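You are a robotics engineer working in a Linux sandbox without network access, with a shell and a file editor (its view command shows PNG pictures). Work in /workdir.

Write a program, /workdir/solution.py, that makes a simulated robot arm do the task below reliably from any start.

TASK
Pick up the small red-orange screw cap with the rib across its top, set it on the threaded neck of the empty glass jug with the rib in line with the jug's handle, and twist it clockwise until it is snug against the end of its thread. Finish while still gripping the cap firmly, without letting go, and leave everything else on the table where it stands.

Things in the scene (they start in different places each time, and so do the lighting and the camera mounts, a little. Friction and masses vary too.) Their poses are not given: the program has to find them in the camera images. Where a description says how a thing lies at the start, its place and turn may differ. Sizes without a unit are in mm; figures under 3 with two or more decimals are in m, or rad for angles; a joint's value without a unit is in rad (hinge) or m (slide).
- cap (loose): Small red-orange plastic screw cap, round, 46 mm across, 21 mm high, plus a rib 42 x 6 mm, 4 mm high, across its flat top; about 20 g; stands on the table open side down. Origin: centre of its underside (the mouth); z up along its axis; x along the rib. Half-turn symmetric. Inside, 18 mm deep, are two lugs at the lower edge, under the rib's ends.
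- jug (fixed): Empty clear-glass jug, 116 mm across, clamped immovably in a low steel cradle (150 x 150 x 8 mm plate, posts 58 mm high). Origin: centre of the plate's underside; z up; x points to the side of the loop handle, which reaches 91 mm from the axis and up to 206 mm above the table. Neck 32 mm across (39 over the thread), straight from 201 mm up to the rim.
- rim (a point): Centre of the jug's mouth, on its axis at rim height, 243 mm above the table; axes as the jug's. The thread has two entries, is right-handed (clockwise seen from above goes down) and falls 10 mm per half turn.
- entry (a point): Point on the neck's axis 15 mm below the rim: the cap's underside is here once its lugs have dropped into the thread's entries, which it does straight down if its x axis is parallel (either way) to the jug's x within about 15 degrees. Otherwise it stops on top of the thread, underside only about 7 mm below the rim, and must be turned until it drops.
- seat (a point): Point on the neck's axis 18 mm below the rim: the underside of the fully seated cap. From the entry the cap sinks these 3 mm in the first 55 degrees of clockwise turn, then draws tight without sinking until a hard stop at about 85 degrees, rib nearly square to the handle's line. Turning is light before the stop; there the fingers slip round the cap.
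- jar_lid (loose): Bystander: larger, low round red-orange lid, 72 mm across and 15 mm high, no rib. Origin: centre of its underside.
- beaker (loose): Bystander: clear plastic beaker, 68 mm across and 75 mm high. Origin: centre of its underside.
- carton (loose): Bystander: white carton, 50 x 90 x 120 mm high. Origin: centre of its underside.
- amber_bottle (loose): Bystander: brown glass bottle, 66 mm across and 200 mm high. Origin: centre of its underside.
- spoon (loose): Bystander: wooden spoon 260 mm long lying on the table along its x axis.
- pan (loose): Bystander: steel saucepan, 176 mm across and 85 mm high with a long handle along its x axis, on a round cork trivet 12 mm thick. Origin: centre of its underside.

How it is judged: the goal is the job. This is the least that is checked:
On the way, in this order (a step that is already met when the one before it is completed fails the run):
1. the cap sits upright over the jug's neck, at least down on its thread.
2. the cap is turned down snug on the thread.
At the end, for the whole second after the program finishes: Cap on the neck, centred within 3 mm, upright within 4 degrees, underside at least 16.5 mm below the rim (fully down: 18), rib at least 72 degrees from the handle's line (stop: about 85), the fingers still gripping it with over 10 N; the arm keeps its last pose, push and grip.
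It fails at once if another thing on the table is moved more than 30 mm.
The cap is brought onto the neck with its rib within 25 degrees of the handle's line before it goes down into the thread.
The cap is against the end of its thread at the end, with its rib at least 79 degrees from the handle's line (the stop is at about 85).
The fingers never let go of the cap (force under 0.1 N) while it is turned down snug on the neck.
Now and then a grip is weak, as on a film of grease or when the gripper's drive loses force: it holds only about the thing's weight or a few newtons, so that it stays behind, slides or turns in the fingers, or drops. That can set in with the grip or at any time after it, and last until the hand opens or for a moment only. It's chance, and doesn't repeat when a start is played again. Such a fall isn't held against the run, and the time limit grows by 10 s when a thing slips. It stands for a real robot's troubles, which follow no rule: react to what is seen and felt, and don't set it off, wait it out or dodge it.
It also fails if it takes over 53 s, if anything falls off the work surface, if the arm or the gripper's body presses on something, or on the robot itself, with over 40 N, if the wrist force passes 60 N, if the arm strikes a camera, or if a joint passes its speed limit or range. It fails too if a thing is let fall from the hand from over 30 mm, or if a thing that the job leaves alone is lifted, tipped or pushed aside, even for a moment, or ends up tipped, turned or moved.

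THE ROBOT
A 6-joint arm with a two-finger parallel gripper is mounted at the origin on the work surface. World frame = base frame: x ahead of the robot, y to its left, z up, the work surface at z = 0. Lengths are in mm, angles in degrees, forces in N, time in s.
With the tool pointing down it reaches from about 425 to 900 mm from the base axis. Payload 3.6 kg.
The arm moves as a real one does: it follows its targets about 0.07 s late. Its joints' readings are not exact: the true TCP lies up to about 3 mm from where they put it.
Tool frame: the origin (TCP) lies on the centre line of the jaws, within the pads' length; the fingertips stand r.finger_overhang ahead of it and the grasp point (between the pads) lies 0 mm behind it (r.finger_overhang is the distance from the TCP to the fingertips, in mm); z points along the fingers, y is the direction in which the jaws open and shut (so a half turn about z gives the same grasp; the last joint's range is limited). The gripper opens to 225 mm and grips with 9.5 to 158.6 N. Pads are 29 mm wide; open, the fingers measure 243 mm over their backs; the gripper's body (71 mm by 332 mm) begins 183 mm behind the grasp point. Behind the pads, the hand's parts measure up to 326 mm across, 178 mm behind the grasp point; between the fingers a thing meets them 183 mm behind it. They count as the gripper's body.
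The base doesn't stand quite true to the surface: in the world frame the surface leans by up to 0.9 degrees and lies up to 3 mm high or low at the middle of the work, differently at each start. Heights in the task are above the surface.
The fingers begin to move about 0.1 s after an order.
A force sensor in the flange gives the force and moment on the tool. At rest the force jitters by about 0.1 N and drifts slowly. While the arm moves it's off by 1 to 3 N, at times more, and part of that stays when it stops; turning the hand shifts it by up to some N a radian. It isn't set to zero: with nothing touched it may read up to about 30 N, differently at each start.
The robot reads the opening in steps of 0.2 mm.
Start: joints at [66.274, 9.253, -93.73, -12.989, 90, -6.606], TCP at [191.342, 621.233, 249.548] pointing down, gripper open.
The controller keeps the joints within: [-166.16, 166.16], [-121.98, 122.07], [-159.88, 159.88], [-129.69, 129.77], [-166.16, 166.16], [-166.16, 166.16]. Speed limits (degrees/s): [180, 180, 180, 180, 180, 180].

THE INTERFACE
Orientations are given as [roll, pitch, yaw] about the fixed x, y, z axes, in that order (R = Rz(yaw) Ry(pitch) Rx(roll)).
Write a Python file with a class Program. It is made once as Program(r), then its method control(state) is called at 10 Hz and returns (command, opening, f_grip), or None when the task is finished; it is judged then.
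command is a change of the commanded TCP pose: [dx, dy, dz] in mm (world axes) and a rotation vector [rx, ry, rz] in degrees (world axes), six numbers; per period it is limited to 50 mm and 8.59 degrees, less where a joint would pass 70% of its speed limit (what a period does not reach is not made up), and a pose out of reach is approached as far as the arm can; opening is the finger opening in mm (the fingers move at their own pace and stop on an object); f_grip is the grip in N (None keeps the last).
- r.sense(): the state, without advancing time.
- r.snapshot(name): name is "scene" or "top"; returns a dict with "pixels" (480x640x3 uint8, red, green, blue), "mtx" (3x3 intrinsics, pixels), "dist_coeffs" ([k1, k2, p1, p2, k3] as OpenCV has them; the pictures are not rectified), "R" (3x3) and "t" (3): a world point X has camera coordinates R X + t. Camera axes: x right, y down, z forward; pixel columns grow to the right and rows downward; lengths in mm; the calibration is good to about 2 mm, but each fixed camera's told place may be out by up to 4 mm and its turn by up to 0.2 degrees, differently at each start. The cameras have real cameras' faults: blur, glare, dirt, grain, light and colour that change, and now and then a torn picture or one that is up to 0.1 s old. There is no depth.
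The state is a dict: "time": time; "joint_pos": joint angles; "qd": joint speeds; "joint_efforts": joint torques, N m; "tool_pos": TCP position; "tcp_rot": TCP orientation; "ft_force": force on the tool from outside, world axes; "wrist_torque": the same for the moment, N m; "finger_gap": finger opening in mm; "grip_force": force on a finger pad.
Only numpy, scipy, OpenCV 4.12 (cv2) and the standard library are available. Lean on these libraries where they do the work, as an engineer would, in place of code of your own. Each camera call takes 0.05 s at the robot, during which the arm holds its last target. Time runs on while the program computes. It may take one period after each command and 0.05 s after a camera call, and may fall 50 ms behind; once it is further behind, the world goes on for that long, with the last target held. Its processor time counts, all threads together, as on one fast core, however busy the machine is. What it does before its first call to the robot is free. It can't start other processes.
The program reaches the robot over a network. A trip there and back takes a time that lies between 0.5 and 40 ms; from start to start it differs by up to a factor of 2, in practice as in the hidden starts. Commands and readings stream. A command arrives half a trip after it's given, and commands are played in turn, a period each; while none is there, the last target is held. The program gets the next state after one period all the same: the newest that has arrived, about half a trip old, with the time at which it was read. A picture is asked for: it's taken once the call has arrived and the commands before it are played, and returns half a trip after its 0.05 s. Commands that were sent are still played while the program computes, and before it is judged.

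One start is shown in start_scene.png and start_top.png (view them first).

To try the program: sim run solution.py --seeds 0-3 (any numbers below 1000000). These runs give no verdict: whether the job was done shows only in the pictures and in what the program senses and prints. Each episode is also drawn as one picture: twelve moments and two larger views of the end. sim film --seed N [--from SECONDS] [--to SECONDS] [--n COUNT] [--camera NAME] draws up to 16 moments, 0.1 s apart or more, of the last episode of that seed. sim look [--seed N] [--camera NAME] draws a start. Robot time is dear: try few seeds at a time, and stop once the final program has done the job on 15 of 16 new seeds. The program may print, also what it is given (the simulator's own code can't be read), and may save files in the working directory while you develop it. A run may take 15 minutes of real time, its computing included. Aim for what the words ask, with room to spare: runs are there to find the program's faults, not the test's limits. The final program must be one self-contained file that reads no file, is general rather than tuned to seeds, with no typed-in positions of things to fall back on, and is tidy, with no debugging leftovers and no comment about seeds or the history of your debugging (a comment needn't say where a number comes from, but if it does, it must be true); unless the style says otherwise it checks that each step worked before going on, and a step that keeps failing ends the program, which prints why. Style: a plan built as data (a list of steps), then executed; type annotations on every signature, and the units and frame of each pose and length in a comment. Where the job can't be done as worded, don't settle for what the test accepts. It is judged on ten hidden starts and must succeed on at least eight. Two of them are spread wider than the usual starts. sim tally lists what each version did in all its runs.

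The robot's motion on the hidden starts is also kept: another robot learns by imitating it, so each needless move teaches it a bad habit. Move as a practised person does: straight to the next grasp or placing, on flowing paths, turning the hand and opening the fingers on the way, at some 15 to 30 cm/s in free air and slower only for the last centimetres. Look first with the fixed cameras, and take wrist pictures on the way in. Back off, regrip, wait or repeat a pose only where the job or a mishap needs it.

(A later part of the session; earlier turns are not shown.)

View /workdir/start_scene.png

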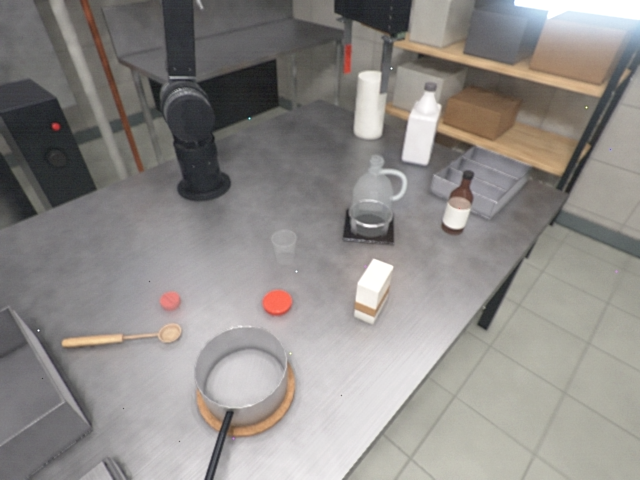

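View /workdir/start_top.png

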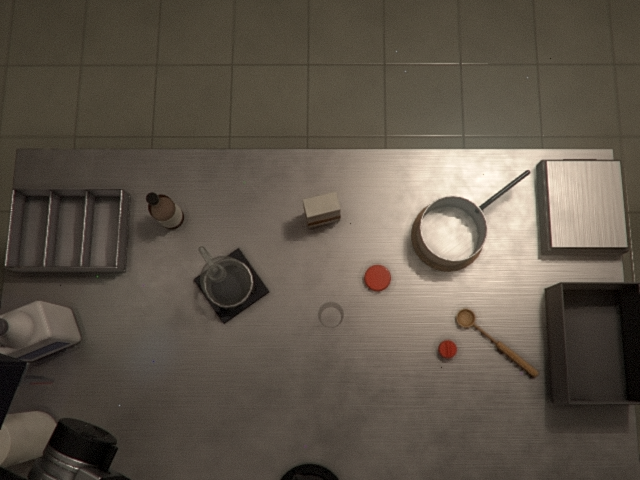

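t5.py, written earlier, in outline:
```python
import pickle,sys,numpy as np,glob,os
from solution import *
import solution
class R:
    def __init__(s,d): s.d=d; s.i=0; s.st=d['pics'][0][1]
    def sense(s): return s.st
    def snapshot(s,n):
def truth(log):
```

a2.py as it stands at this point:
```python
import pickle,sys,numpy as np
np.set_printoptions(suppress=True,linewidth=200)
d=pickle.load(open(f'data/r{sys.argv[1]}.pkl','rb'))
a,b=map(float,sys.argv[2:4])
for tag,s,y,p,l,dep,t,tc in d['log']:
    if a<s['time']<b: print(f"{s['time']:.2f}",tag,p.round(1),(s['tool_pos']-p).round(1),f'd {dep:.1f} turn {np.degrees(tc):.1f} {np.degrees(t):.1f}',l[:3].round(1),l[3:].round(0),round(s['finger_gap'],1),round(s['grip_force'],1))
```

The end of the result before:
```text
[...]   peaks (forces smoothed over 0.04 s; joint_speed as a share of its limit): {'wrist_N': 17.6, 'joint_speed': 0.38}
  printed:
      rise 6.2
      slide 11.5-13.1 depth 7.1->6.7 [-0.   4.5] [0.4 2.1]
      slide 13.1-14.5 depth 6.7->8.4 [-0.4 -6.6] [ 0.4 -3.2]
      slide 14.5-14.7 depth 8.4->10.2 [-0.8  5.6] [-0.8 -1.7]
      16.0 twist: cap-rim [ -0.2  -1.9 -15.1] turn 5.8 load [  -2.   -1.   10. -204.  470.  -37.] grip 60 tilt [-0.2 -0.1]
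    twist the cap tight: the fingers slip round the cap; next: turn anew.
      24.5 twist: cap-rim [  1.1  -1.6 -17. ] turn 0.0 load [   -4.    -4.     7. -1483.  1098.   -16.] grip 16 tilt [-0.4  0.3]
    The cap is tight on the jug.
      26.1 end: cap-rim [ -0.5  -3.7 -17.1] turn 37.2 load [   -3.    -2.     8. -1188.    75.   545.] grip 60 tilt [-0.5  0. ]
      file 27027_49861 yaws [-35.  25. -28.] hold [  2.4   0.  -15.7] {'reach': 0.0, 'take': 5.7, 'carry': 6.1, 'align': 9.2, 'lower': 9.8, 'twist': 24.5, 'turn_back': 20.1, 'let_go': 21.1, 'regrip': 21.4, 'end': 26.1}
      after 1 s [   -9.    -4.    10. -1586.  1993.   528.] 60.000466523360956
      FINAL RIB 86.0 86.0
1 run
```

```bash
cd /workdir && cat > t13.py <<'EOF'
from t5 import *
d=pickle.load(open('data/r25185_88040.pkl','rb'))
print({k:v.round(1) for k,v in d['vals'].items()})
P=d['pics']; print([(p[0],round(p[1]['time'],1),np.round(p[1]['tool_pos'])) for p in P])
top=View([p[2] for p in P[:3]]); sc=View([p[2] for p in P[3:6]]); c=find_disc(top,23,21); print(c,find_disc(sc,23,21))
v=View([p[2] for p in P[8:11]]); c2=find_disc(v,23,21); print(c2, v.lift(fit_disc(v,c2,23,21,9),0), sc.lift(fit_disc(sc,c,23,21,9),0))
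L=[]
for i in (4,6,7,9,11,12):
    u=sc.project(c if i in(4,6,9,11) else d['rim']).astype(int); im=P[i][2]['pixels'][u[1]-70:u[1]+30,u[0]-50:u[0]+50,::-1]
    L.append(cv2.resize(im,None,fx=5,fy=5,interpolation=cv2.INTER_CUBIC))
cv2.imwrite('pics/a.png',np.vstack([np.hstack(L[:3]),np.hstack(L[3:])]))
EOF
python3 t13.py; python3 a2.py 25185_88040 10 15.5
```

View /workdir/pics/a.png

```text
{'top': array([ 0.1,  3.7, -0.9,  3.9,  0.3,  1.4]), 'scene': array([-1. , -1.3,  0.5, -3.3,  2.2,  1.4]), 'table': array([2.7, 5.9, 7.9]), 'arm': array([-0.7, -2.2, -2.9]), 'arm at cap': array([0., 0., 0.]), 'jug': array([631.9, 204.3]), 'lid': array([ 607.5, -168. ]), 'cap 7': array([451.5, -22.4]), 'cap 8': array([456.6, -27.3])}
[('top', 0.1, array([191., 621., 249.])), ('top', 0.1, array([191., 621., 249.])), ('top', 0.2, array([191., 621., 249.])), ('scene', 0.3, array([191., 621., 249.])), ('scene', 0.4, array([191., 621., 249.])), ('scene', 0.5, array([191., 621., 249.])), ('scene', 5.3, array([452., -31.,  18.])), ('scene', 8.1, array([630., 195., 277.])), ('scene', 13.0, array([452., -31., 142.])), ('scene', 13.1, array([452., -31., 142.])), ('scene', 13.1, array([452., -31., 142.])), ('scene', 14.9, array([455., -35.,  19.])), ('scene', 17.8, array([627., 195., 278.])), ('scene', 33.0, array([625., 195., 247.])), ('scene', 33.1, array([625., 195., 247.])), ('scene', 33.2, array([625., 195., 247.]))]
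[452.4 -32.7   0. ] [452.2 -30.3   0. ]
[455.3 -33.1   0. ] [455.2 -32.5   0. ] [449.7 -27.1  -0. ]
10.10 put_back [452.1 -30.7  73.5] [ 7.1  3.5 55.1] d 134.2 turn -77.5 -77.3 [ 1.5 -0.5  0.6] [-99. 117.  62.] 44.5 5.0
10.20 put_back [452.  -30.8  55.3] [ 3.7  0.9 46.7] d 160.8 turn -77.5 -77.4 [ 2.2  0.6 -1.5] [-13.  42.  71.] 44.5 5.0
10.30 put_back [452.  -30.9  43.1] [ 2.5  0.1 35.1] d 184.7 turn -77.5 -77.4 [ 3.1  0.4 -2.7] [ 21. -41.  61.] 44.5 5.0
10.40 put_back [451.9 -30.9  36.7] [ 2.2  0.  23.2] d 203.0 turn -77.5 -77.4 [ 2.8  0.6 -2.3] [ 45. -62.  61.] 44.5 5.0
10.50 put_back [451.9 -30.9  32.7] [ 2.1 -0.  14.8] d 215.4 turn -77.5 -77.4 [ 3.2  0.7 -3.2] [ 44. -74.  65.] 44.5 5.0
10.60 put_back [451.9 -30.9  28.7] [ 2.2 -0.  11.9] d 222.2 turn -77.5 -77.4 [ 2.9  0.2 -0.8] [ 48. -96.  63.] 44.5 5.0
10.70 put_back [451.9 -30.9  24.8] [ 2.1  0.  11.1] d 227.0 turn -77.5 -77.5 [ 3.3  0.  -0.4] [  49. -108.   53.] 44.5 5.0
10.80 put_back [451.9 -30.9  20.8] [ 1.4 -0.  10.1] d 231.9 turn -77.5 -77.5 [ 3.4  0.8 -0.5] [  65. -103.   62.] 44.9 5.0
10.90 put_back [451.9 -30.9  18.9] [ 0.8 -0.1  7.4] d 236.6 turn -77.5 -77.5 [3.4 0.2 0.2] [  51. -106.   60.] 44.9 5.0
11.00 put_back [451.9 -30.9  18.9] [ 0.4 -0.1  3.1] d 240.9 turn -77.5 -77.5 [ 3.2  0.7 -1. ] [  38. -115.   68.] 44.9 5.0
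11.10 put_back [451.9 -30.9  18.9] [ 0.1 -0.1  0.8] d 243.2 turn -77.5 -77.5 [ 3.2  0.8 -0.5] [  58. -126.   59.] 44.9 5.0
11.20 put_back [451.9 -30.9  18.9] [ 0.1 -0.1  0.5] d 243.5 turn -77.5 -77.5 [ 3.4  0.9 -0.3] [  68. -120.   58.] 44.9 5.0
11.30 put_back [451.9 -30.9  18.9] [ 0.1 -0.1  0.5] d 243.5 turn -77.5 -77.5 [ 3.   0.9 -0.2] [  65. -127.   70.] 44.9 16.0
11.40 put_back [451.9 -30.9  18.9] [ 0.1 -0.1  0.6] d 243.4 turn -77.5 -77.5 [3.  0.6 0.1] [ 42. -80.  76.] 49.5 0.0
11.50 rise [451.9 -30.9  21.4] [ 0.1 -0.1 -2. ] d 243.5 turn -77.5 -77.5 [ 3.1  0.7 -0.1] [  54. -114.   66.] 58.3 0.0
11.60 rise [451.9 -30.9  28.7] [ 0.1 -0.1 -9.3] d 243.5 turn -77.5 -77.5 [3.2 0.8 0. ] [  55. -122.   62.] 59.8 0.0
11.70 rise [451.9 -30.9  41. ] [ -2.    0.6 -21.2] d 243.1 turn -77.5 -77.5 [ 4.5 -0.2 -0.8] [ -11. -259.   64.] 64.5 0.0
11.80 rise [451.9 -30.9  58.3] [ -5.1   1.5 -33.3] d 237.9 turn -77.5 -77.5 [ 2.8  0.6 -2.5] [ 45. -65.  66.] 71.0 0.0
11.90 rise [451.9 -30.9  80.4] [ -4.9   1.4 -43.3] d 225.7 turn -77.5 -77.5 [ 2.7  0.4 -1.5] [  21. -128.   53.] 71.9 0.0
12.00 rise [451.9 -30.9 102.6] [ -4.5   1.3 -48.5] d 208.7 turn -77.5 -77.5 [ 3.3  1.7 -2.8] [  45. -114.   57.] 71.9 0.0
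12.10 rise [451.9 -30.9 119.8] [ -4.    1.2 -44.3] d 187.3 turn -77.5 -77.5 [ 3.  -0.1 -0.8] [  16. -112.   59.] 71.9 0.0
12.20 rise [451.9 -30.9 132.1] [ -3.4   1.1 -34.9] d 165.7 turn -77.5 -77.5 [2.9 0.5 1.5] [  50. -139.   70.] 71.9 0.0
12.30 rise [451.9 -30.9 139.5] [ -3.1   1.  -24.9] d 148.3 turn -77.5 -77.5 [3.1 0.6 1.5] [  45. -138.   67.] 71.9 0.0
12.40 rise [451.9 -30.9 142. ] [ -3.    1.  -15.2] d 136.0 turn -77.5 -77.5 [3.5 0.5 1.7] [  42. -152.   63.] 71.9 0.0
12.50 rise [451.9 -30.9 142. ] [-2.9  0.9 -7.8] d 128.6 turn -77.5 -77.5 [2.8 0.4 0.9] [  41. -123.   63.] 71.9 0.0
12.60 rise [451.9 -30.9 142. ] [-2.2  0.8 -3.6] d 124.5 turn -77.5 -77.5 [ 3.2  0.9 -0.1] [  37. -139.   56.] 71.9 0.0
12.70 rise [451.9 -30.9 142. ] [-1.4  0.6 -2. ] d 122.8 turn -77.5 -77.5 [ 3.1  1.2 -0.7] [  53. -129.   75.] 71.9 0.0
12.80 rise [451.9 -30.9 142. ] [-0.8  0.4 -1. ] d 121.9 turn -77.5 -77.5 [ 3.2  1.1 -0.3] [  56. -128.   79.] 71.9 0.0
12.90 reach [452.  -31.  139.1] [-0.5  0.4  2.5] d 120.5 turn -81.5 -81.5 [0. 0. 0.] [0. 0. 0.] 71.9 0.0
13.30 reach [452.2 -31.3 130.9] [-0.2  0.6 11.6] d 120.4 turn -81.7 -81.5 [0. 0. 0.] [0. 0. 0.] 71.9 0.0
13.40 reach [452.4 -31.8 117. ] [ 1.5  0.7 26. ] d 119.9 turn -82.6 -81.6 [0. 0. 0.] [0. 0. 0.] 71.9 0.0
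13.50 reach [452.8 -32.5  97.6] [ 3.3  0.6 38.8] d 126.5 turn -84.3 -81.9 [0. 0. 0.] [0. 0. 0.] 71.9 0.0
13.60 reach [453.2 -33.3  74.3] [ 3.   1.  47.8] d 140.8 turn -86.1 -82.7 [0. 0. 0.] [0. 0. 0.] 71.9 0.0
13.70 reach [453.6 -34.   55.5] [ 3.4  0.9 47.1] d 160.3 turn -86.5 -84.3 [0. 0. 0.] [0. 0. 0.] 71.9 0.0
13.80 reach [453.8 -34.5  42.2] [ 3.4  0.5 37.7] d 182.9 turn -86.5 -85.9 [0. 0. 0.] [0. 0. 0.] 71.9 0.0
13.90 reach [454.  -34.7  34.2] [ 3.3  0.2 26.6] d 202.1 turn -86.5 -86.4 [0. 0. 0.] [0. 0. 0.] 71.9 0.0
14.00 reach [454.1 -35.   27.5] [ 3.4 -0.1 19.9] d 215.6 turn -86.5 -86.5 [1.1 0.6 0.8] [  9. -38.   3.] 71.9 0.0
14.10 reach [454.3 -35.2  20.9] [ 3.6 -0.2 17.8] d 224.1 turn -86.5 -86.5 [0.4 0.6 2.4] [ 13. -12. -17.] 71.9 0.0
14.20 reach [454.3 -35.3  18.1] [ 4.  -0.4 13.9] d 230.9 turn -86.5 -86.5 [0.9 0.4 2.8] [ -3. -34. -22.] 71.9 0.0
14.30 reach [454.3 -35.3  18.1] [ 4.  -0.6  7.8] d 237.0 turn -86.5 -86.5 [1.3 0.5 1.5] [  2. -63.  -5.] 71.9 0.0
14.40 take [454.3 -35.3  18.1] [ 3.  -0.5  3.7] d 241.0 turn -86.5 -86.5 [ 1.2 -0.   1.8] [-14. -55.  -6.] 71.9 0.0
14.50 take [454.3 -35.3  18.1] [ 1.9 -0.2  2.3] d 242.5 turn -86.5 -86.5 [0.4 0.4 2.4] [ 11. -36.  -0.] 71.9 0.0
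14.60 take [454.3 -35.3  18.1] [ 1.2 -0.   1.6] d 243.2 turn -86.5 -86.5 [1.3 0.9 2. ] [  26. -111.  -18.] 67.4 0.0
14.70 take [454.3 -35.3  18.1] [0.7 0.1 1.1] d 243.6 turn -86.5 -86.5 [1.4 1.1 2.3] [  34. -114.   -1.] 55.2 0.0
14.80 carry [454.3 -35.3  21.1] [ 0.5  0.2 -2.2] d 245.0 turn -86.5 -86.5 [0.3 1.  5.5] [ 57. 110.  -9.] 44.7 60.0
14.98 carry [454.3 -35.3  30. ] [  0.5   0.1 -11.1] d 245.0 turn -86.5 -86.5 [0.2 1.4 5.8] [ 36.  86. -15.] 44.7 60.0
15.08 carry [454.3 -35.3  45. ] [ -2.4   1.1 -25.7] d 244.6 turn -86.5 -86.5 [-1.   0.8 -0.3] [41. 93.  2.] 44.7 60.0
15.18 carry [454.4 -35.2  65.8] [ -5.5   1.8 -40. ] d 238.0 turn -86.5 -86.5 [ 0.3  0.6 -0.2] [  1. -16.  -6.] 44.7 60.0
15.28 carry [455.1 -34.7  92.4] [ -5.9   1.2 -51.9] d 223.4 turn -86.5 -86.5 [1.  0.6 0.4] [ 17. -60. -11.] 44.7 60.0
15.38 carry [457.8 -32.6 120.1] [ -8.  -1. -59.] d 202.9 turn -86.5 -86.5 [ 0.7 -0.   0.8] [ 21. -24. -11.] 44.7 60.0
15.48 carry [464.9 -27.  146.4] [-13.8  -7.  -59.6] d 177.2 turn -84.6 -86.5 [-0.2  0.3  1.9] [17. 41. -8.] 44.7 60.0
```

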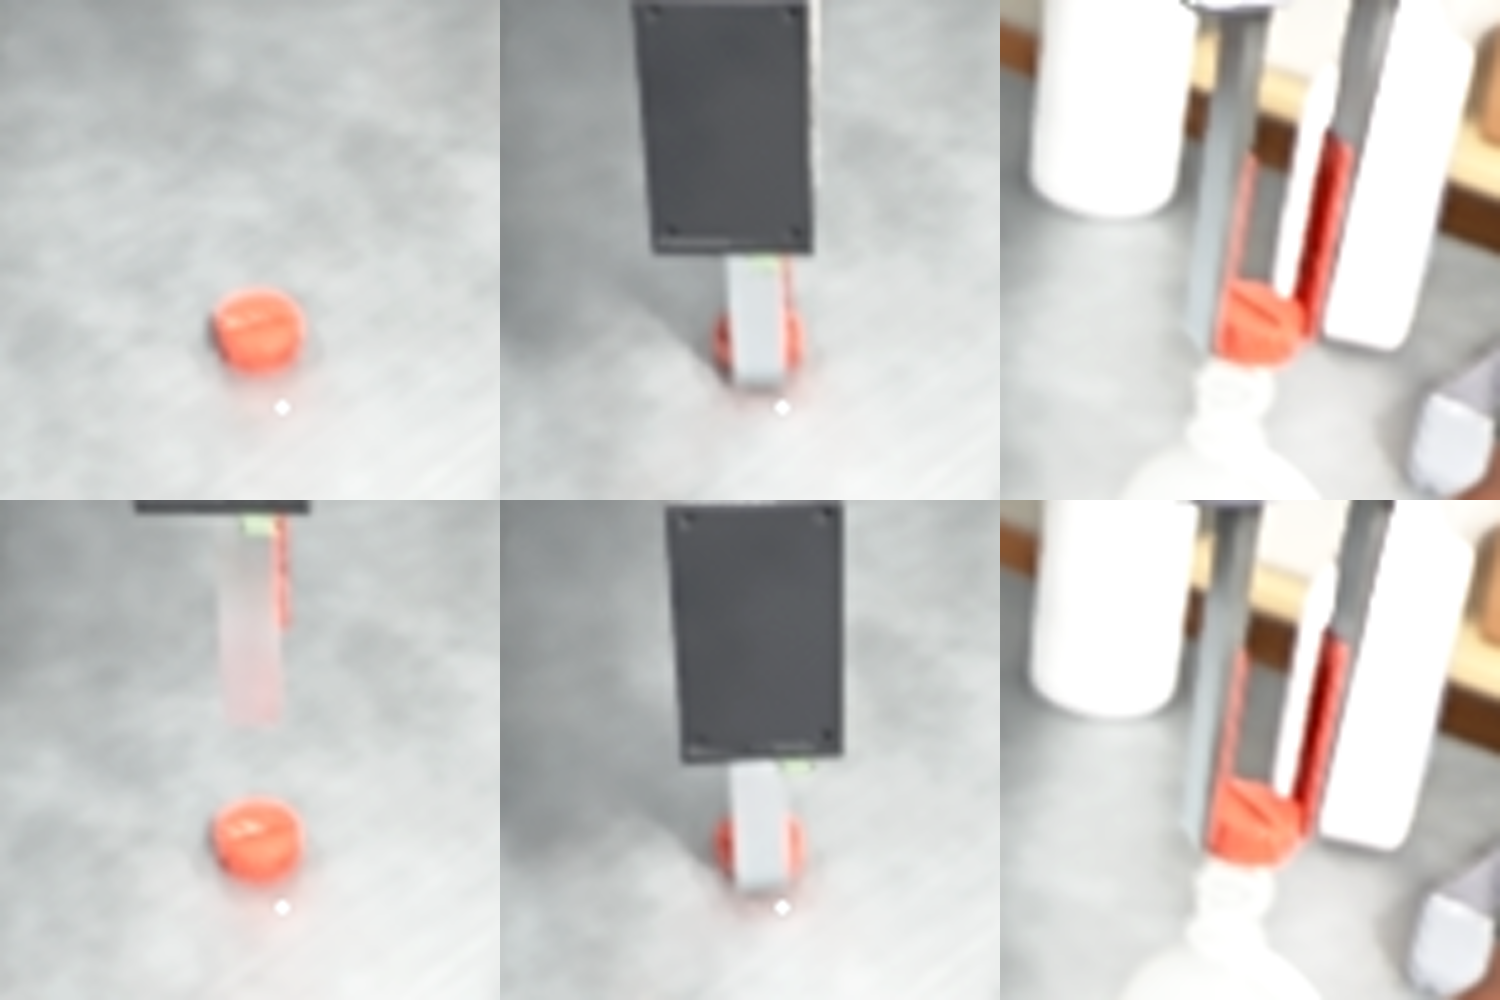

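```bash
cd /workdir && cat > t14.py <<'EOF'
from t5 import *
d=pickle.load(open('data/r25185_88040.pkl','rb'))
r=R(d); j=Job(r)
def show(t):
    s=j.survey; print(t,'misfit',round(s.solve(),1),'rim',j.rim,'hold',j.hold,{k:f().round(1) for k,f in s.facts.items()})
list(j.look()); show('look')
def take():
    j.survey.facts.pop("held cap in scene", None)
    j.arm.yaw=j.pick_yaw; j.note_hand("hand at cap", ("arm", "arm at cap")); j.grasp=(j.arm.tcp,j.arm.tcp_yaw); j.hold=j.surveyed_hold(); show('take')
def align():
    j.arm.yaw=j.place_yaw
    try: next(j.align())
    except Failure as e: print(e)
    show('align')
take(); align(); list(j.glance()); show('glance'); take()
v=View([d['pics'][12][2]]); st=d['pics'][12][1]; tcp=np.array(st['tool_pos']); f=fit_hand(v,(j.in_scene(tcp),np.radians(st['tcp_rot'][2]))); print(f, v.project(j.in_scene(tcp)))
align()
EOF
python3 t14.py
```

```text
look misfit 3.0 rim [630.  195.1 244.9] hold [0. 0. 0.] {'jug in top': array([0. , 0.3]), 'jug in scene': array([-0.2,  0.2]), 'rim in top': array([-0.3, -0.4]), 'lid in top': array([0.2, 0.2]), 'lid in scene': array([0.2, 0. ]), 'cap 7 in top': array([-0.1, -0.1]), 'cap 7 in scene': array([-0.2,  0. ])}
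take misfit 3.0 rim [630.  195.1 244.9] hold [ -0.    0.  -17.9] {'jug in top': array([0. , 0.3]), 'jug in scene': array([-0.2,  0.2]), 'rim in top': array([-0.3, -0.4]), 'lid in top': array([0.2, 0.2]), 'lid in scene': array([0.2, 0. ]), 'cap 7 in top': array([-0.1, -0.1]), 'cap 7 in scene': array([-0.2,  0. ])}
align misfit 6.8 rim [626.8 195.3 247.2] hold [ -2.1   0.  -15.7] {'jug in top': array([-0.1,  0.2]), 'jug in scene': array([-0.3,  0.3]), 'rim in top': array([-0.2, -0.4]), 'lid in top': array([0.2, 0.2]), 'lid in scene': array([ 0.2, -0. ]), 'cap 7 in top': array([-0.1,  0.1]), 'cap 7 in scene': array([-0.1,  0.1]), 'hand at jug in scene': array([-0.2,  0.9]), 'held cap in scene': array([-0.2])}
glance misfit 6.8 rim [626.9 195.3 247.2] hold [ -2.1   0.  -15.7] {'jug in top': array([-0.1,  0.2]), 'jug in scene': array([-0.3,  0.3]), 'rim in top': array([-0.2, -0.4]), 'lid in top': array([0.2, 0.2]), 'lid in scene': array([ 0.3, -0. ]), 'cap 7 in top': array([-0.1,  0. ]), 'cap 7 in scene': array([-0. ,  0.1]), 'hand at jug in scene': array([-0.2,  0.9]), 'held cap in scene': array([-0.2]), 'cap 8 in scene': array([-0., -0.])}
take misfit 6.7 rim [626.9 195.3 247.2] hold [ -1.    0.  -16.7] {'jug in top': array([-0.2,  0.2]), 'jug in scene': array([-0.3,  0.3]), 'rim in top': array([-0.2, -0.4]), 'lid in top': array([0.2, 0.2]), 'lid in scene': array([ 0.3, -0. ]), 'cap 7 in top': array([-0.1,  0.1]), 'cap 7 in scene': array([-0. ,  0.2]), 'hand at jug in scene': array([-0.3,  0.8]), 'cap 8 in scene': array([-0., -0.])}
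(array([400.4, 172.6]), array([[ 3.3,  0.5],
       [ 0.3, -2. ]])) [405.  169.4]
align misfit 34.4 rim [631.2 204.6 250.6] hold [  9.3   0.  -14.2] {'jug in top': array([-0.4, -0.1]), 'jug in scene': array([-1. ,  0.4]), 'rim in top': array([-0.5, -0.7]), 'lid in top': array([0.5, 0.3]), 'lid in scene': array([ 0.5, -0.1]), 'cap 7 in top': array([-0.3,  0.2]), 'cap 7 in scene': array([-0. ,  0.6]), 'hand at jug in scene': array([0.7, 2.3]), 'cap 8 in scene': array([-0., -0.])}
```

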